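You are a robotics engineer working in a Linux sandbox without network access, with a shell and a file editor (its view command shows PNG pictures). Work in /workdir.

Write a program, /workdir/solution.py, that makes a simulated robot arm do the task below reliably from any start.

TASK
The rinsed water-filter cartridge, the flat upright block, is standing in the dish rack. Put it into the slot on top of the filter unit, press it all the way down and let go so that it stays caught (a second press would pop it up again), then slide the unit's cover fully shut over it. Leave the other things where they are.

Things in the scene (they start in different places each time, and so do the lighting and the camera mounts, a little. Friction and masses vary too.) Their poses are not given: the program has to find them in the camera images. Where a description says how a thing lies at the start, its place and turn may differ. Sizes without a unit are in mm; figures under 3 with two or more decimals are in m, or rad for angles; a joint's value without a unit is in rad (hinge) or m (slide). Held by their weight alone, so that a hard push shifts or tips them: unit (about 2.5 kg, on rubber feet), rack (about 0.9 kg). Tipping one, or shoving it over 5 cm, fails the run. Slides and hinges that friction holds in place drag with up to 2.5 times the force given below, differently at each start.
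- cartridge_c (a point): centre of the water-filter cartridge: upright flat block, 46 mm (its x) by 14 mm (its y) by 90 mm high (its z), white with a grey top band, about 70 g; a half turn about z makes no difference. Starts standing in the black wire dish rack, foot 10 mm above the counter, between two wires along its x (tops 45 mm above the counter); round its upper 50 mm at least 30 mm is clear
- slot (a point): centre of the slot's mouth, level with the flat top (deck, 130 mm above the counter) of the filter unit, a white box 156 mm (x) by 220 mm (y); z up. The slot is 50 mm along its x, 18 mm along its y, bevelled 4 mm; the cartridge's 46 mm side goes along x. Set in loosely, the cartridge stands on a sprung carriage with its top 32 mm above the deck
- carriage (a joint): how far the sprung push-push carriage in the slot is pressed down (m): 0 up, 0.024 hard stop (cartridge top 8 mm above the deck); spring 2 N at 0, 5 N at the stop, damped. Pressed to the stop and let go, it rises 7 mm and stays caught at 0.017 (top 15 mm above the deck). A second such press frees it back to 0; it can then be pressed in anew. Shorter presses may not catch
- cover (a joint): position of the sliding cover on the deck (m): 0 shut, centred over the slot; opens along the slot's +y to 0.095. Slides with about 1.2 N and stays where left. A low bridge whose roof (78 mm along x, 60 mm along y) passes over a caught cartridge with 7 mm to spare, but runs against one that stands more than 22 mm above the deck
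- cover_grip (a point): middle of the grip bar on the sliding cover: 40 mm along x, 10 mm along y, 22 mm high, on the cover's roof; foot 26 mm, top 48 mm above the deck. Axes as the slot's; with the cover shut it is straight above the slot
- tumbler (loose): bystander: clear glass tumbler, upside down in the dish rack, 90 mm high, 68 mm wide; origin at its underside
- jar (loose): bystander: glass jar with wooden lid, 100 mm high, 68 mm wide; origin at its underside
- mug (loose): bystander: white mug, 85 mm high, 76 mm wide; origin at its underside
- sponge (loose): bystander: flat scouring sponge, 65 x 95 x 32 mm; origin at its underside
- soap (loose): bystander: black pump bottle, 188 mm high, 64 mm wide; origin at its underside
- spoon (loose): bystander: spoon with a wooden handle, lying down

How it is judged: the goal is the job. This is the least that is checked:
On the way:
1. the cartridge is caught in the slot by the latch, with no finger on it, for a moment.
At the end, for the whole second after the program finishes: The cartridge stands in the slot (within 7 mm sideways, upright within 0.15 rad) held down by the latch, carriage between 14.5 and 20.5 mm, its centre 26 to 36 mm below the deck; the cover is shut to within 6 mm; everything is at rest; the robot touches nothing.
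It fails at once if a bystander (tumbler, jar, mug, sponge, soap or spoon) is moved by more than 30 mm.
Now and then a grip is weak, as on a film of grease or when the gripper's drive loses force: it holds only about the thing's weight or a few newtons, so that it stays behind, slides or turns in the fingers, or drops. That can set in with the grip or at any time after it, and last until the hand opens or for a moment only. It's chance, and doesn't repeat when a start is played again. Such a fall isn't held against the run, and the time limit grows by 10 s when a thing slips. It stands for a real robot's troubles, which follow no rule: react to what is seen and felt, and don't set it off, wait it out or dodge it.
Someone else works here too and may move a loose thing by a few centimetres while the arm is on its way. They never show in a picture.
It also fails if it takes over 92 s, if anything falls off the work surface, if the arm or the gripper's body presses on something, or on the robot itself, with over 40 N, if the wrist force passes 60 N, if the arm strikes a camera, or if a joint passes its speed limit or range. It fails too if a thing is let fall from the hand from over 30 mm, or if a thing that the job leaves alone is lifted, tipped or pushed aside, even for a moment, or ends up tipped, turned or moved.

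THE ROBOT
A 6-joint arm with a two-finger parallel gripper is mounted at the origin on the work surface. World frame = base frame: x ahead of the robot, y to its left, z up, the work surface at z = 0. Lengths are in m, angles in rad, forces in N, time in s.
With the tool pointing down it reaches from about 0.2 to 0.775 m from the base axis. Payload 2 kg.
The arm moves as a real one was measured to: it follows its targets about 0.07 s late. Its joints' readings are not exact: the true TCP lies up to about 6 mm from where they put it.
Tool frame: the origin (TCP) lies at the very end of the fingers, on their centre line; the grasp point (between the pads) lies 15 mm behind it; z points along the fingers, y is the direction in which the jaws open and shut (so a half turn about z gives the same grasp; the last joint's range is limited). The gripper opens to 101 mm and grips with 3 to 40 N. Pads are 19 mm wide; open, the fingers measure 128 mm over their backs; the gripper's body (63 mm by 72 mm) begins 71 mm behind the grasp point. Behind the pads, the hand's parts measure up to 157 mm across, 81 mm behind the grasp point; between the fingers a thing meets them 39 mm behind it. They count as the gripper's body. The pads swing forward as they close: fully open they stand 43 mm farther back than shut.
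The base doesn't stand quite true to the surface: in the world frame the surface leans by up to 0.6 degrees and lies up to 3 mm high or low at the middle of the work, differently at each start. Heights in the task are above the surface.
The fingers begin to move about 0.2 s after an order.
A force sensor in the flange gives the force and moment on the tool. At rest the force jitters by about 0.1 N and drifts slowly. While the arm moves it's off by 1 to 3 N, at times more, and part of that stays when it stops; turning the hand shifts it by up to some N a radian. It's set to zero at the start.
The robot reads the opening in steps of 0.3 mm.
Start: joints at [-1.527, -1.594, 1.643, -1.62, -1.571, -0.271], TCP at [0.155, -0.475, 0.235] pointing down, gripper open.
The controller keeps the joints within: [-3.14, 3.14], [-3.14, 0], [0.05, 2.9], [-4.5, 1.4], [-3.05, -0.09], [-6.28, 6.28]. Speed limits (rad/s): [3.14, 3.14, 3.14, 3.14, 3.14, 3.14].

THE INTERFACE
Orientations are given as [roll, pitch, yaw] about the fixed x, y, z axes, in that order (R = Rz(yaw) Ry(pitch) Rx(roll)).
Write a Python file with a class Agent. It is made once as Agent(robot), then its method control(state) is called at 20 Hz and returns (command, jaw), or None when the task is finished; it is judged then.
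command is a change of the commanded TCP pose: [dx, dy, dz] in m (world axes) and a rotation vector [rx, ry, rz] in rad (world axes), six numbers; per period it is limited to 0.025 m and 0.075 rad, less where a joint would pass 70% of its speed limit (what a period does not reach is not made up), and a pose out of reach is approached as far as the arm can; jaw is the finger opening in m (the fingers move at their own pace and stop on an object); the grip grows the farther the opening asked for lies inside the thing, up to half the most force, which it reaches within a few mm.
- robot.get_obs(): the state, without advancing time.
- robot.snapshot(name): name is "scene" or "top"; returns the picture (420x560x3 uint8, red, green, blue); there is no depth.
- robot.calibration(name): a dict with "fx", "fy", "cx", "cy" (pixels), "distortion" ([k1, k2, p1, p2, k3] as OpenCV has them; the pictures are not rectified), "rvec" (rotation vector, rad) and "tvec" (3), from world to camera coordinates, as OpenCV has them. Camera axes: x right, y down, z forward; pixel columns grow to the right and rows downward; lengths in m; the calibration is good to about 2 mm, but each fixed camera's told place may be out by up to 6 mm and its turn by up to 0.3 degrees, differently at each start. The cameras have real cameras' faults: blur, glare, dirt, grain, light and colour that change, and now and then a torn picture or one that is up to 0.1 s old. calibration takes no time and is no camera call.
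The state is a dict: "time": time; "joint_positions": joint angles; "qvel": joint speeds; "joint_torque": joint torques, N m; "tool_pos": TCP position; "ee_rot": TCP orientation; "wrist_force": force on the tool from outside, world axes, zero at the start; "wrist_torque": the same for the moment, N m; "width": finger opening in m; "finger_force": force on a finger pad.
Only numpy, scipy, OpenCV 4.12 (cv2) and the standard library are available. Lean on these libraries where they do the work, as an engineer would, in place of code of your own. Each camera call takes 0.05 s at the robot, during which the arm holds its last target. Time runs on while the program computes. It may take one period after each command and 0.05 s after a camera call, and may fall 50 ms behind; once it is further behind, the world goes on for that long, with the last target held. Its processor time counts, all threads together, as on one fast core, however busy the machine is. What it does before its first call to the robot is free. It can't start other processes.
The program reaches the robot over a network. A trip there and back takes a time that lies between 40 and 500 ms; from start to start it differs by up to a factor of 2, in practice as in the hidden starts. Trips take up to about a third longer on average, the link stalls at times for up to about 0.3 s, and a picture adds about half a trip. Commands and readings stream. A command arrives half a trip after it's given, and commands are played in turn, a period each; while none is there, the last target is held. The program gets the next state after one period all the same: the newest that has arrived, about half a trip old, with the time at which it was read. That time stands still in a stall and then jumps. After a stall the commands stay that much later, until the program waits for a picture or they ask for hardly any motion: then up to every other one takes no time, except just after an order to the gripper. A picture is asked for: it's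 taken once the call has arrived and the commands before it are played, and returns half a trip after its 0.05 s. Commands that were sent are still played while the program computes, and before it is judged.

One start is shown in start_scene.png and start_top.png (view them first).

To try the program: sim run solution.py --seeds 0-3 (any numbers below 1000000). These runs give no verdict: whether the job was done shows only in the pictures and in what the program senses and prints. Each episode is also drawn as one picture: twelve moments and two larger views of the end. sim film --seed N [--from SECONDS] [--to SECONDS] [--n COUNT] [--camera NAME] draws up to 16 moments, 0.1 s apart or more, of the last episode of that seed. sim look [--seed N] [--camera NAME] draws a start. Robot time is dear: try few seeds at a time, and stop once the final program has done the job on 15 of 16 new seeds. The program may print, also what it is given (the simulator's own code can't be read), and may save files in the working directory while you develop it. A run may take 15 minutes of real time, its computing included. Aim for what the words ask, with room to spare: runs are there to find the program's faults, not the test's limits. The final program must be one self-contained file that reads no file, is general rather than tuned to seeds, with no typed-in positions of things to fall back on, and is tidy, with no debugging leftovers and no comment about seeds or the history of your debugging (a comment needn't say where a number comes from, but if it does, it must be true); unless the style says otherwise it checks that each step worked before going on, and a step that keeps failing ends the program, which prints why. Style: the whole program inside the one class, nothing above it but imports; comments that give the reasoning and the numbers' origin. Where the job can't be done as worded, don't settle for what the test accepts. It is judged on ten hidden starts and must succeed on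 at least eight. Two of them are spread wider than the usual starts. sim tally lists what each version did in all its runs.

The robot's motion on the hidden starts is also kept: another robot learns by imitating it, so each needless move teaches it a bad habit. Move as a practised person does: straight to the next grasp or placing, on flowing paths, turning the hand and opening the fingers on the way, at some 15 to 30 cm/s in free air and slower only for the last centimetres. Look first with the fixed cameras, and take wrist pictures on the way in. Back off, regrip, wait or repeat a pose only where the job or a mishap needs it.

View /workdir/start_scene.png

View /workdir/start_top.png

```bash
cd /workdir; ls -la; sim --help; sim run --help; sim look --help; sim film --help; nproc; python3 -c "import cv2,scipy;print(cv2.__version__,scipy.__version__)"; pip list 2>/dev/null
```

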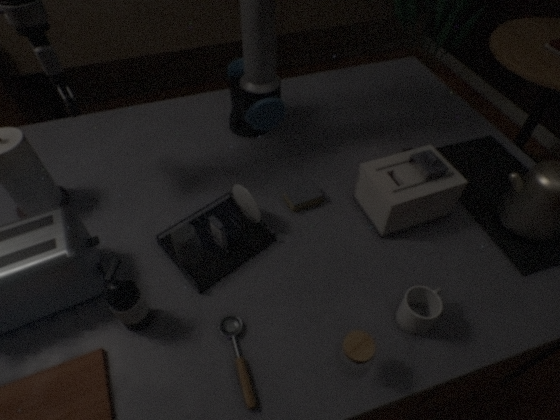

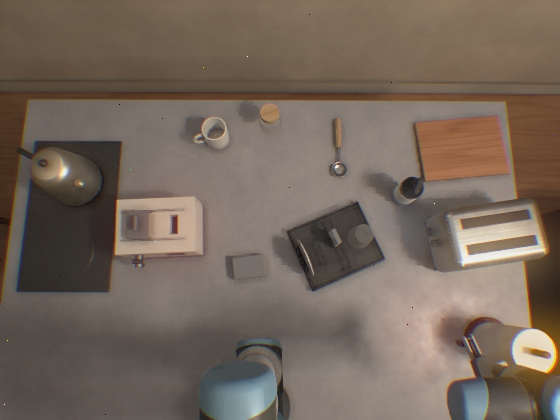

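```text
total 620
drwxr-xr-x  3 agent agent   4096 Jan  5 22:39 .
drwxr-xr-x 23 root  root    4096 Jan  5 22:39 ..
drwxr-xr-x  2 agent agent   4096 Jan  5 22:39 pics
-rw-r--r--  1 agent agent 344339 Jan  1  1970 start_scene.png
-rw-r--r--  1 agent agent 273479 Jan  1  1970 start_top.png
usage: sim [-h] {run,look,film,tally} ...

positional arguments:
  {run,look,film,tally}

options:
  -h, --help            show this help message and exit
usage: sim run [-h] [--seeds SEEDS] [--film] program

positional arguments:
  program

options:
  -h, --help     show this help message and exit
  --seeds SEEDS
  --film
usage: sim look [-h] [--seed SEED] [--camera CAMERA]

options:
  -h, --help       show this help message and exit
  --seed SEED
  --camera CAMERA
usage: sim film [-h] [--seed SEED] [--from START] [--to STOP] [--n N]
                [--camera CAMERA]

options:
  -h, --help       show this help message and exit
  --seed SEED
  --from START
  --to STOP
  --n N
  --camera CAMERA
4
4.12.0 1.16.1
```

```bash
cd /workdir; for s in 1 2 3; do sim look --seed $s; done; ls -la pics; cat > grab.py <<'E'
import numpy as np, cv2, pickle, os, time
class Agent:
    def __init__(s, robot):
        s.r=robot
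    def control(s, st):
        r=s.r
        d={'st':st,'cal':{n:r.calibration(n) for n in('top','scene')},'im':{'top':[],'scene':[]}}
        for i in range(4):
            for n in('top','scene'):
                d['im'][n].append(r.snapshot(n)); print(r.get_obs()['time'],end=' ')
        os.makedirs('data',exist_ok=True)
        k='%08d'%(abs(d['cal']['top']['tvec'][0]*1e8)%1e8)
        pickle.dump(d,open('data/%s.pkl'%k,'wb'))
        print(k)
        if len(os.listdir('data'))<3: print(st,d['cal'])
        return None
E
time sim run grab.py --seeds 0-3
```

```text
picture: /workdir/pics/look_1.png
picture: /workdir/pics/look_2.png
picture: /workdir/pics/look_3.png
total 980
drwxr-xr-x 2 agent agent   4096 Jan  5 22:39 .
drwxr-xr-x 3 agent agent   4096 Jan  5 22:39 ..
-rw-r--r-- 1 agent agent 335481 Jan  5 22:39 look_1.png
-rw-r--r-- 1 agent agent 332008 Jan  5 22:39 look_2.png
-rw-r--r-- 1 agent agent 320974 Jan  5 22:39 look_3.png
seed 0: ran (3.99 s)
  peaks (forces smoothed over 0.04 s; joint_speed as a share of its limit): {'wrist_N': 0.02, 'joint_speed': 0.0}
  printed:
    0.2333 0.5917 0.9 1.2583 1.5417 1.925 2.2583 2.6 05799649
seed 1: ran (3.13 s)
  peaks (forces smoothed over 0.04 s; joint_speed as a share of its limit): {'wrist_N': 0.02, 'joint_speed': 0.0}
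  printed:
    0.1667 0.3583 0.55 0.8333 1.0667 1.3 1.525 1.7667 03414960
seed 2: ran (3.38 s)
  peaks (forces smoothed over 0.04 s; joint_speed as a share of its limit): {'wrist_N': 0.02, 'joint_speed': 0.0}
  printed:
    0.2417 0.4917 0.7333 1.0 1.2417 1.4917 1.7583 2.0 00923350
    {'time': 0.0, 'joint_positions': array([-1.527288, -1.593888,  1.643412, -1.6203  , -1.570812, -0.271284]), 'qvel': array([-0.00030616, -0.00054318,  0.0009378 ,  0.00087954,  0.00142828,
           -0.00178929]), 'joint_torque': array([-1.46152147e-01, -2.10439729e+01, -2.25529349e+01, -2.42808967e+00,
           -2.49532688e-03, -3.08985438e-03]), 'tool_pos': array([ 0.1548193 , -0.47541562,  0.23498219]), 'ee_rot': array([ 3.1415830e+00,  2.3783324e-05, -1.2560040e+00]), 'wrist_force': array([0., 0., 0.]), 'wrist_torque': array([-0.00017258,  0.00163326,  0.00123163]), 'finger_force': 0.0, 'width': 0.100804} {'top': {'fx': 404.2675, 'fy': 404.39000000000004, 'cx': 282.69666666666666, 'cy': 211.36083333333335, 'distortion': array([ 5.900e-03, -4.444e-02, -1.500e-04, -7.000e-05,  3.001e-02]), 'rvec': array([ 1.99555365, -2.22848131,  0.22674779]), 'tvec': array([-0.0092335 ,  0.576235  ,  1.17064359])}, 'scene': {'fx': 376.075, 'fy': 375.90000000000003, 'cx': 280.375, 'cy': 209.85, 'distortion': array([-0.028 ,  0.0185,  0.    ,  0.    ,  0.    ]), 'rvec': array([ 2.06383421,  1.50752082, -0.52938863]), 'tvec': array([-0.09896237, -0.36763613,  1.32217587])}}
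seed 3: ran (3.13 s)
  peaks (forces smoothed over 0.04 s; joint_speed as a share of its limit): {'wrist_N': 0.02, 'joint_speed': 0.0}
  printed:
    0.1667 0.375 0.625 0.8583 1.075 1.3167 1.5333 1.7833 05850099
    {'time': 0.0, 'joint_positions': array([-1.527288, -1.5939  ,  1.6434  , -1.6203  , -1.570776, -0.271296]), 'qvel': array([-0.00077322,  0.00127552,  0.0002387 ,  0.00080629, -0.00037335,
           -0.00120641]), 'joint_torque': array([-2.47859729e-01, -2.12342208e+01, -2.25429126e+01, -2.41594161e+00,
           -1.41315961e-02, -6.39281217e-04]), 'tool_pos': array([ 0.15483144, -0.47541846,  0.23499387]), 'ee_rot': array([-3.14157405e+00, -8.98603520e-06, -1.25599200e+00]), 'wrist_force': array([0., 0., 0.]), 'wrist_torque': array([-0.00885043,  0.00138622,  0.00674691]), 'finger_force': 0.0, 'width': 0.100804} {'top': {'fx': 404.2675, 'fy': 404.39000000000004, 'cx': 282.69666666666666, 'cy': 211.36083333333335, 'distortion': array([ 5.900e-03, -4.444e-02, -1.500e-04, -7.000e-05,  3.001e-02]), 'rvec': array([ 2.14340745, -2.09605647,  0.18421758]), 'tvec': array([-0.05850099,  0.54672023,  1.18167837])}, 'scene': {'fx': 376.075, 'fy': 375.90000000000003, 'cx': 280.375, 'cy': 209.85, 'distortion': array([-0.028 ,  0.0185,  0.    ,  0.    ,  0.    ]), 'rvec': array([ 2.07604459,  1.49375511, -0.5109956 ]), 'tvec': array([-0.10912842, -0.37026479,  1.31957451])}}
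4 run

real	0m6.750s
user	0m0.023s
sys	0m0.005s
```

```bash
cd /workdir; sed -i '/len(os.listdir/d; s/; print(r.get_obs.*//' grab.py; sim run grab.py --seeds 4-23 | grep -E '^seed|^    [0-9]' | paste - - | tee map.txt; ls data
```

View /workdir/pics/look_1.png

```text
seed 4: ran (3.26 s)	    10430362
seed 5: ran (3.48 s)	    06228391
seed 6: ran (4.21 s)	    08189115
seed 7: ran (3.56 s)	    11058477
seed 8: ran (4.82 s)	    09542694
seed 9: ran (4.06 s)	    03849816
seed 10: ran (3.68 s)	    09034747
seed 11: ran (4.27 s)	    08566470
seed 12: ran (3.84 s)	    07298783
seed 13: ran (4.38 s)	    05338840
seed 14: ran (3.44 s)	    08120140
seed 15: ran (3.37 s)	    05511154
seed 16: ran (4.42 s)	    11307193
seed 17: ran (3.13 s)	    05174297
seed 18: ran (3.75 s)	    06063328
seed 19: ran (4.37 s)	    07256423
seed 20: ran (4.34 s)	    08516709
seed 21: ran (4.32 s)	    06735295
seed 22: ran (4.43 s)	    08667611
seed 23: ran (4.3 s)	    07772050
00923350.pkl
03414960.pkl
03849816.pkl
05174297.pkl
05338840.pkl
05511154.pkl
05799649.pkl
05850099.pkl
06063328.pkl
06228391.pkl
06735295.pkl
07256423.pkl
07298783.pkl
07772050.pkl
08120140.pkl
08189115.pkl
08516709.pkl
08566470.pkl
08667611.pkl
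09034747.pkl
09542694.pkl
10430362.pkl
11058477.pkl
11307193.pkl
```

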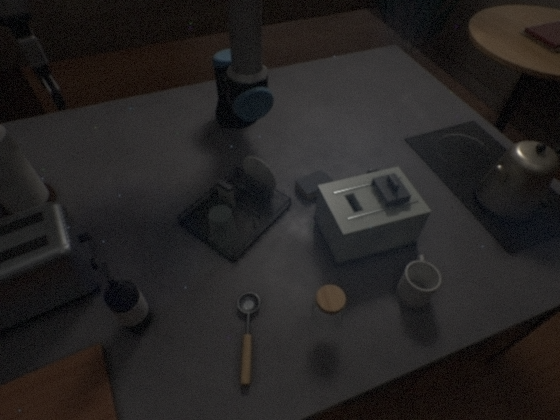

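```bash
cd /workdir; cat > ren.sh <<'E'
awk '{gsub(":","",$2); print "mv data/"$NF".pkl data/s"$2".pkl"}' map.txt | sh
E
sh ren.sh; cd data; mv 05799649.pkl s0.pkl; mv 03414960.pkl s1.pkl; mv 00923350.pkl s2.pkl; mv 05850099.pkl s3.pkl; cd ..
cat > sheet.py <<'E'
import pickle,numpy as np,cv2
for n in('top','scene'):
    T=[]
    for s in range(24):
        d=pickle.load(open(f'data/s{s}.pkl','rb'))
        im=np.mean(d['im'][n],0)
        im=im[130:350,70:470] if n=='top' else im[110:330,100:500]
        if n=='scene': im=im*(110/np.median(im))
        im=np.clip(im,0,255).astype(np.uint8)[...,::-1].copy()
        cv2.putText(im,str(s),(3,15),0,.5,(0,255,0)); T.append(im)
    cv2.imwrite(f'pics/sheet_{n}.png',np.vstack([np.hstack(T[i:i+4]) for i in range(0,24,4)]))
    c=d['cal'][n];R=cv2.Rodrigues(c['rvec'])[0];print(-R.T@c['tvec'])
E
python3 sheet.py
```

View /workdir/pics/sheet_top.png

View /workdir/pics/sheet_scene.png

```text
[ 0.32866046 -0.04870137  1.27465967]
[ 1.07240233 -0.22789975  0.8070552 ]
```

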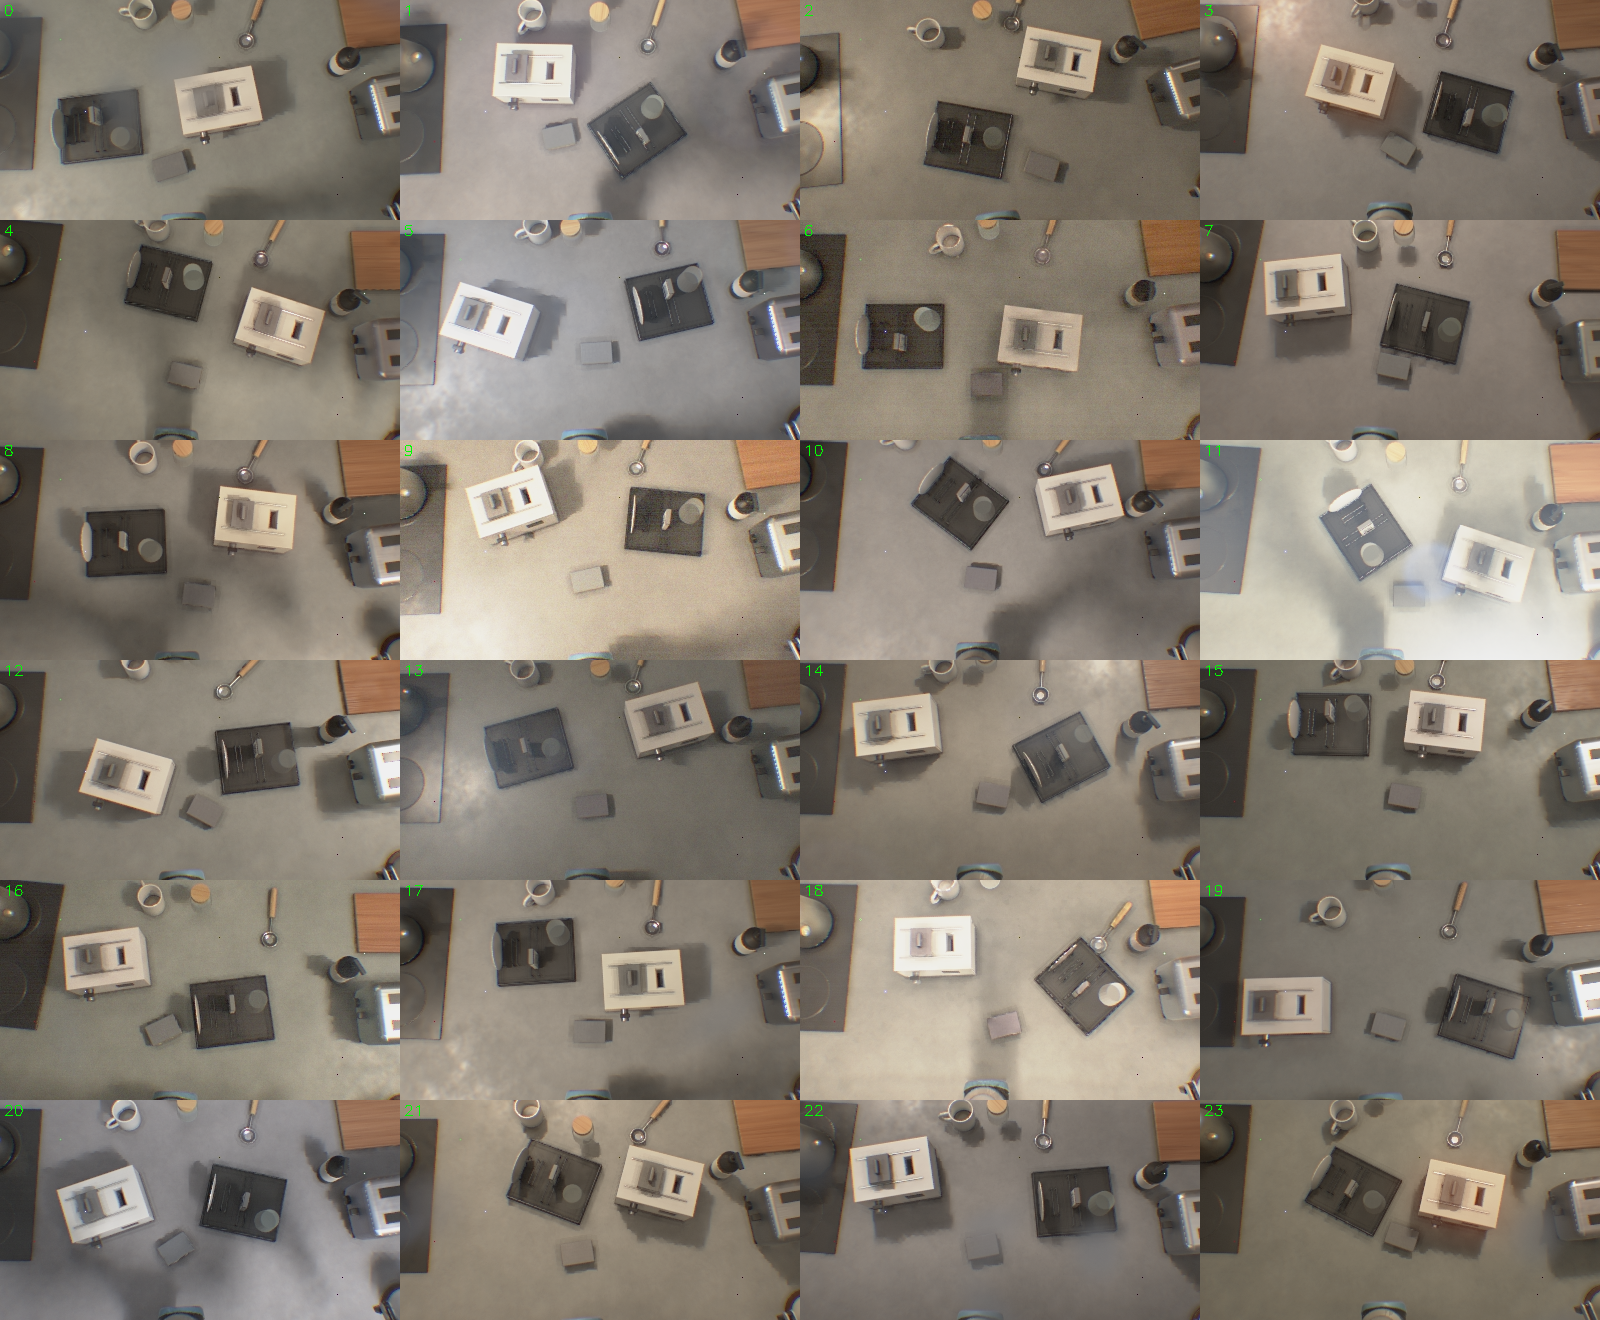

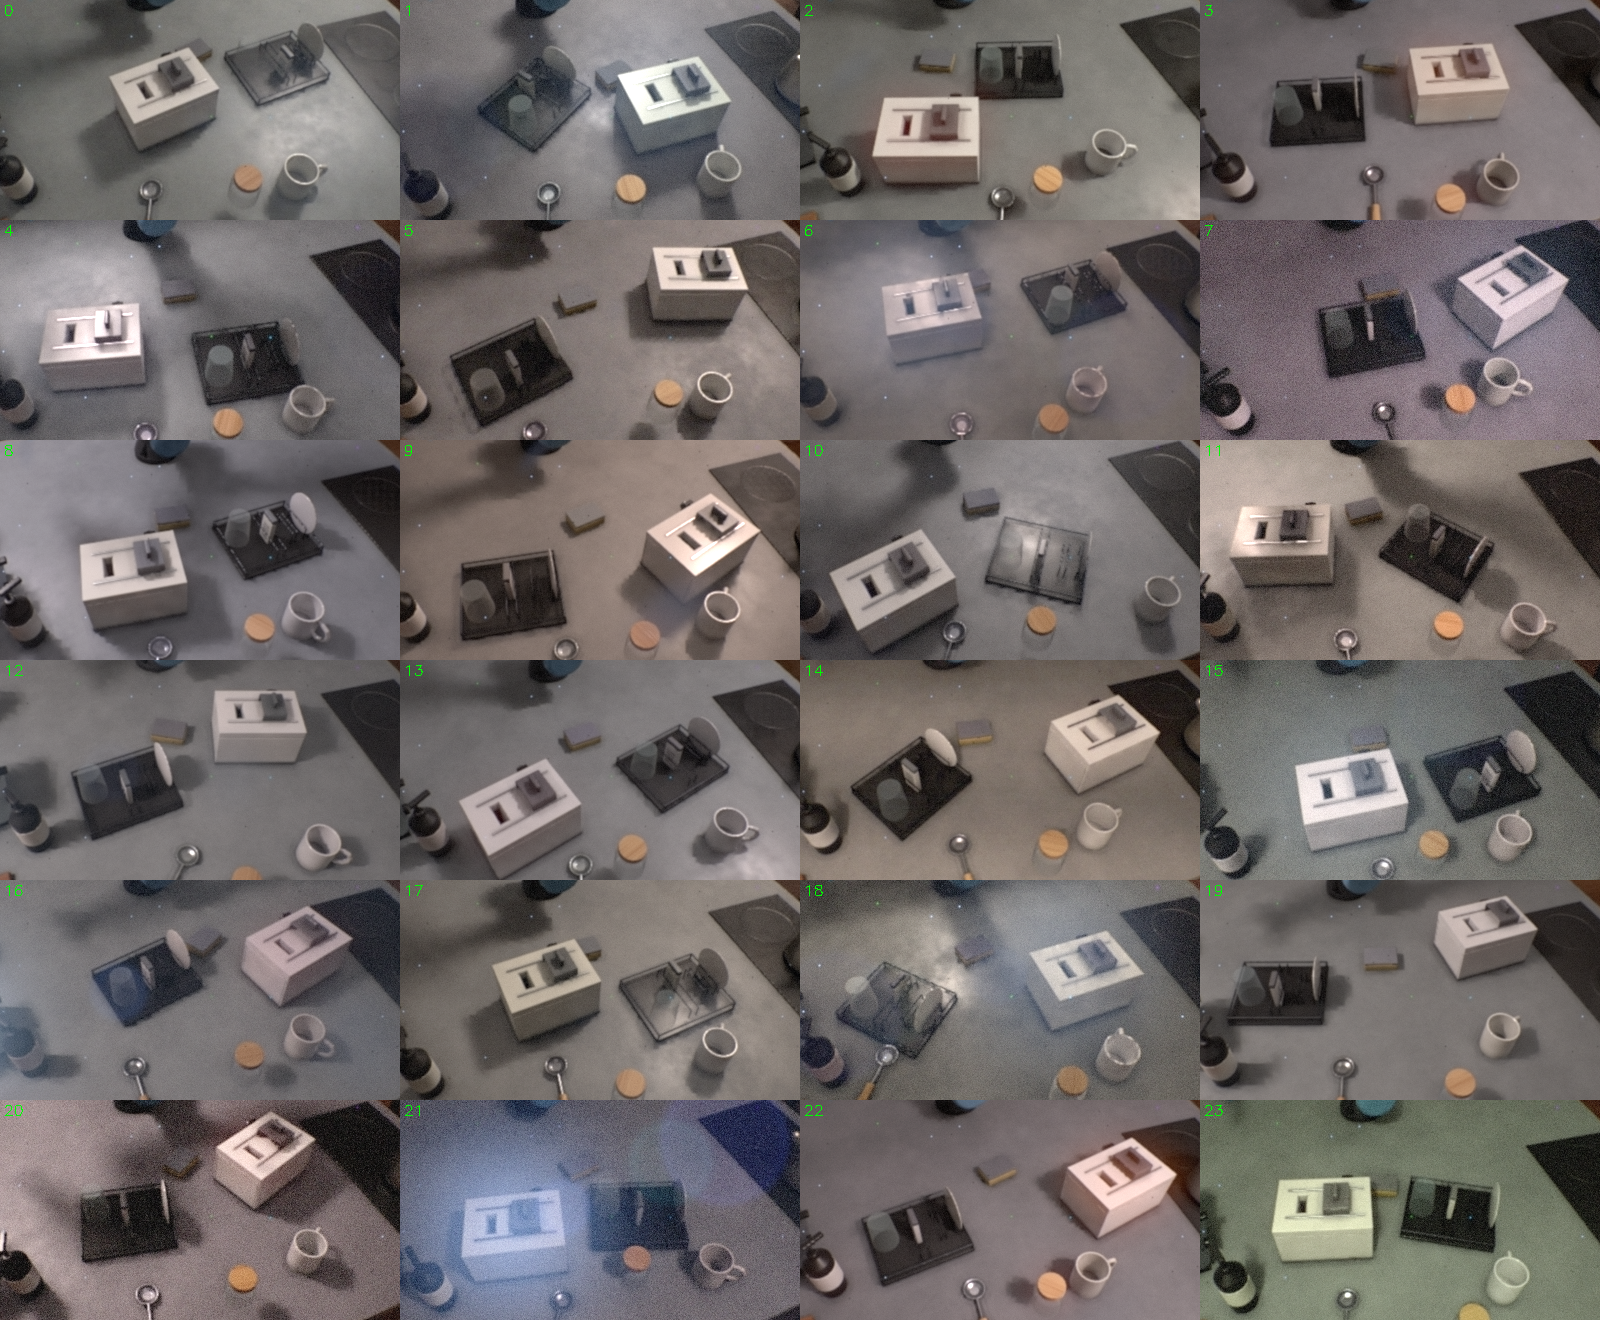

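```bash
cd /workdir; cat > z.py <<'E'
import pickle,numpy as np,cv2
def crop(s,n,cx,cy,r=50,k=5):
    d=pickle.load(open(f'data/s{s}.pkl','rb'));im=np.mean(d['im'][n],0).astype(np.float32)
    ox,oy=(70,130) if n=='top' else (100,110)
    cx=cx%400+ox;cy=cy%220+oy
    c=im[cy-r:cy+r,cx-r:cx+r]; c=c*(245/np.percentile(c,99.7))
    return np.clip(cv2.resize(c,None,fx=k,fy=k,interpolation=cv2.INTER_CUBIC),0,255).astype(np.uint8)[...,::-1]
R=[[crop(8,'top',255,520),crop(8,'scene',135,580),crop(12,'top',127,775)],
[crop(8,'top',125,542),crop(8,'scene',268,532),crop(15,'top',1330,723)],
[crop(15,'scene',1485,775),crop(19,'top',1485,1015),crop(19,'scene',1278,990)]]
cv2.imwrite('pics/z.png',np.vstack([np.hstack(r) for r in R]))
E
python3 z.py
```

View /workdir/pics/z.png

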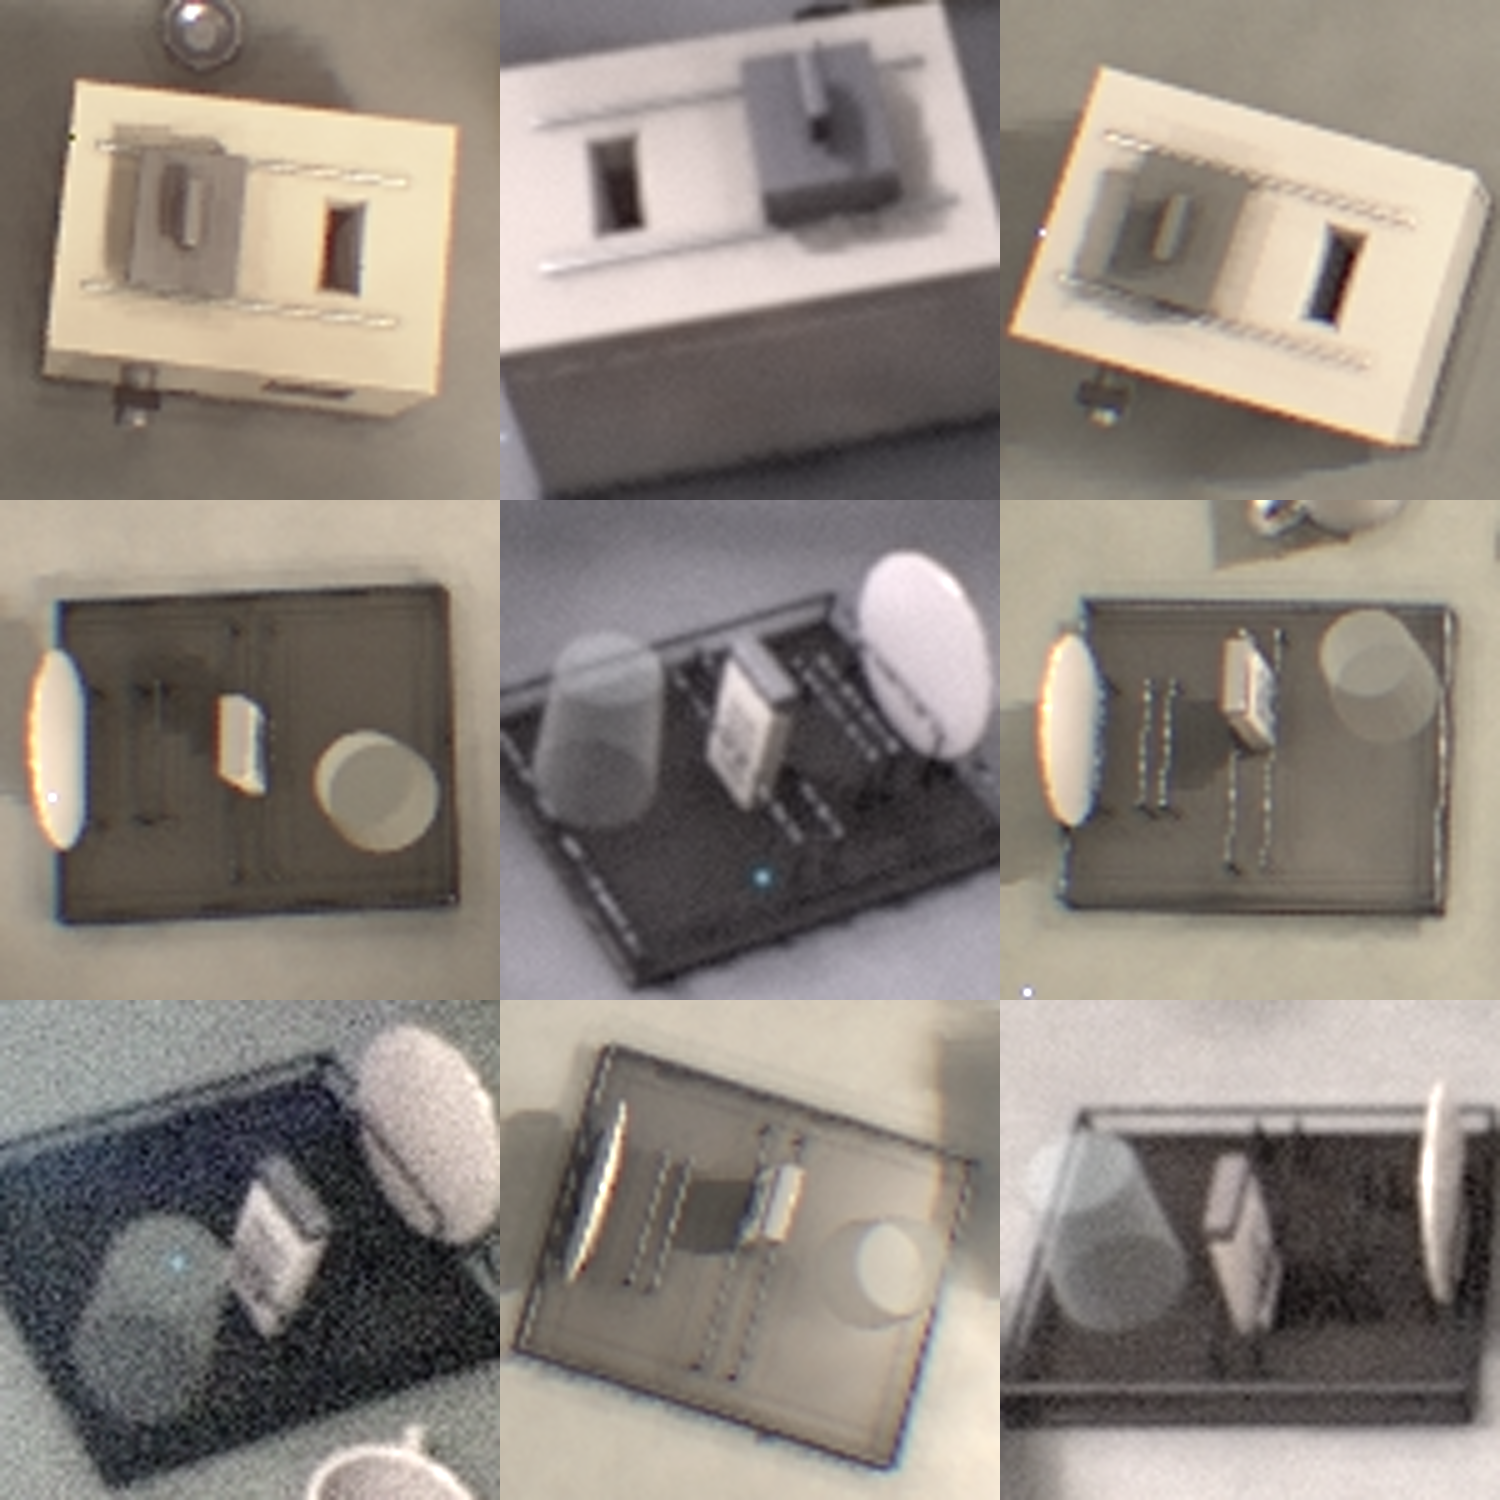

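```bash
cd /workdir; cat > p0.py <<'E'
import pickle,numpy as np,cv2,time
from scipy.optimize import minimize
def load(s): return pickle.load(open(f'data/s{s}.pkl','rb'))
def proj(c,P):
    R=cv2.Rodrigues(c['rvec'])[0];q=P@R.T+c['tvec'];x=q[...,0]/q[...,2];y=q[...,1]/q[...,2]
    k1,k2,p1,p2,k3=c['distortion'];r=x*x+y*y;f=1+r*(k1+r*(k2+r*k3))
    return np.stack([c['fx']*(x*f+2*p1*x*y+p2*(r+2*x*x))+c['cx'],c['fy']*(y*f+p1*(r+2*y*y)+2*p2*x*y)+c['cy']],-1)
def rect(c,im,xs,ys,z,pose=(0,0,0)):
    X,Y=np.meshgrid(xs,ys,indexing='ij');co,si=np.cos(pose[2]),np.sin(pose[2])
    P=np.stack([pose[0]+co*X-si*Y,pose[1]+si*X+co*Y,X*0+z],-1)
    return cv2.remap(im,proj(c,P).astype(np.float32),None,cv2.INTER_CUBIC,borderMode=cv2.BORDER_REPLICATE)
def tmpl(rects,X,Y,soft):
    t=np.zeros_like(X)
    for cx,cy,hx,hy,v in rects:
        m=np.clip((hx-abs(X-cx))/soft+.5,0,1)*np.clip((hy-abs(Y-cy))/soft+.5,0,1);t+=m*(v-t)
    return t.astype(np.float32)
def find(c,g,z,rects,half):
    xs=np.arange(.1,.95,.004);ys=np.arange(-.6,.6,.004);A=rect(c,g,xs,ys,z);n=int(half/.004);u=np.arange(-n,n+1)*.004
    X,Y=np.meshgrid(u,u,indexing='ij');best=(-1,)
    for a in np.radians(np.arange(-80,80,4)):
        t=tmpl(rects,np.cos(a)*X+np.sin(a)*Y,-np.sin(a)*X+np.cos(a)*Y,.004)
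        hp=lambda i:i-cv2.GaussianBlur(i,(0,0),4)
        _,v,_,l=cv2.minMaxLoc(cv2.matchTemplate(hp(A),hp(t),cv2.TM_CCOEFF_NORMED))
        if v>best[0]:best=(v,xs[l[1]+n],ys[l[0]+n],a)
    u=np.arange(-half,half,.002);X,Y=np.meshgrid(u,u,indexing='ij');hp=lambda i:i-cv2.GaussianBlur(i,(0,0),2);t=hp(tmpl(rects,X,Y,.005))
    r=minimize(lambda p:-(hp(rect(c,g,u,u,z,p*[.001,.001,.01]+best[1:]))*t).sum(),np.zeros(3),method='Nelder-Mead',options=dict(initial_simplex=np.vstack([np.zeros(3),2*np.eye(3)]),xatol=.05))
    return best[0],r.x*[.001,.001,.01]+best[1:]
if __name__=='__main__':
  U=[];K=[]
  for s in range(24):
    d=load(s);c=d['cal']['top'];im=np.mean(d['im']['top'],0).astype(np.float32);g=np.log(im[...,1]+5)
    a=find(c,g,.13,[(0,0,.078,.11,1),(0,-.05,.027,.011,-.3),(0,.04,.039,.03,.2)],.15)
    b=find(c,g,.03,[(0,0,.1,.125,-1)],.17)
    print(s,np.round(a[0],2),a[1].round(3),np.round(b[0],2),b[1].round(3))
    u=np.arange(-.15,.15,.0004)
    x=rect(c,im[...,1],u,u,.13,a[1]);U.append(x/x.mean());x=rect(c,im[...,1],u,u,.04,b[1]);K.append(x/x.mean())
  o=np.hstack([np.mean(U,0),np.mean(K,0)]);cv2.imwrite('pics/z.png',o/o.max()*255)
E
python3 p0.py
```

View /workdir/pics/z.png

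```text
0 0.72 [ 0.504 -0.086  0.157] 0.54 [0.448 0.27  0.102]
1 0.65 [ 0.596  0.172 -0.063] 0.44 [ 0.417 -0.117  0.551]
2 0.67 [ 0.61  -0.212 -0.311] 0.52 [ 0.417  0.083 -0.293]
3 0.69 [ 0.536  0.133 -0.239] 0.5 [ 0.46  -0.227 -0.256]
4 0.72 [ 0.507 -0.25  -0.232] 0.52 [ 0.625  0.098 -0.16 ]
5 0.64 [ 0.499  0.284 -0.321] 0.49 [ 0.564 -0.247  0.212]
6 0.76 [ 0.459 -0.152 -0.113] 0.55 [0.467 0.259 0.017]
7 0.65 [0.566 0.265 0.228] 0.52 [ 0.507 -0.098 -0.134]
8 0.7 [ 0.57  -0.2   -0.094] 0.5 [0.5   0.186 0.076]
9 0.55 [0.639 0.234 0.294] 0.52 [ 0.577 -0.235 -0.148]
10 0.66 [ 0.611 -0.27   0.235] 0.56 [ 0.606  0.095 -0.631]
11 0.65 [ 0.445 -0.272 -0.259] 0.46 [ 0.521  0.092 -0.914]
12 0.75 [ 0.454  0.174 -0.272] 0.56 [ 0.521 -0.199  0.125]
13 0.67 [ 0.622 -0.223  0.262] 0.64 [0.551 0.206 0.264]
14 0.65 [0.574 0.273 0.158] 0.58 [ 0.505 -0.213  0.494]
15 0.68 [ 0.602 -0.139 -0.107] 0.42 [ 0.61   0.201 -0.008]
16 0.61 [0.54  0.26  0.248] 0.52 [ 0.434 -0.119  0.224]
17 0.72 [ 0.492 -0.126  0.079] 0.58 [0.583 0.202 0.089]
18 0.58 [0.581 0.184 0.054] 0.44 [ 0.486 -0.26  -0.807]
19 0.59 [0.438 0.293 0.032] 0.49 [ 0.416 -0.291 -0.303]
20 0.71 [0.478 0.228 0.343] 0.5 [ 0.495 -0.174 -0.212]
21 0.64 [ 0.572 -0.211 -0.27 ] 0.5 [ 0.595  0.105 -0.377]
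22 0.65 [0.565 0.291 0.235] 0.5 [ 0.52  -0.243  0.141]
23 0.75 [ 0.505 -0.209 -0.203] 0.55 [ 0.521  0.121 -0.455]
[ WARN:0@9.466] global loadsave.cpp:1063 imwrite_ Unsupported depth image for selected encoder is fallbacked to CV_8U.
```

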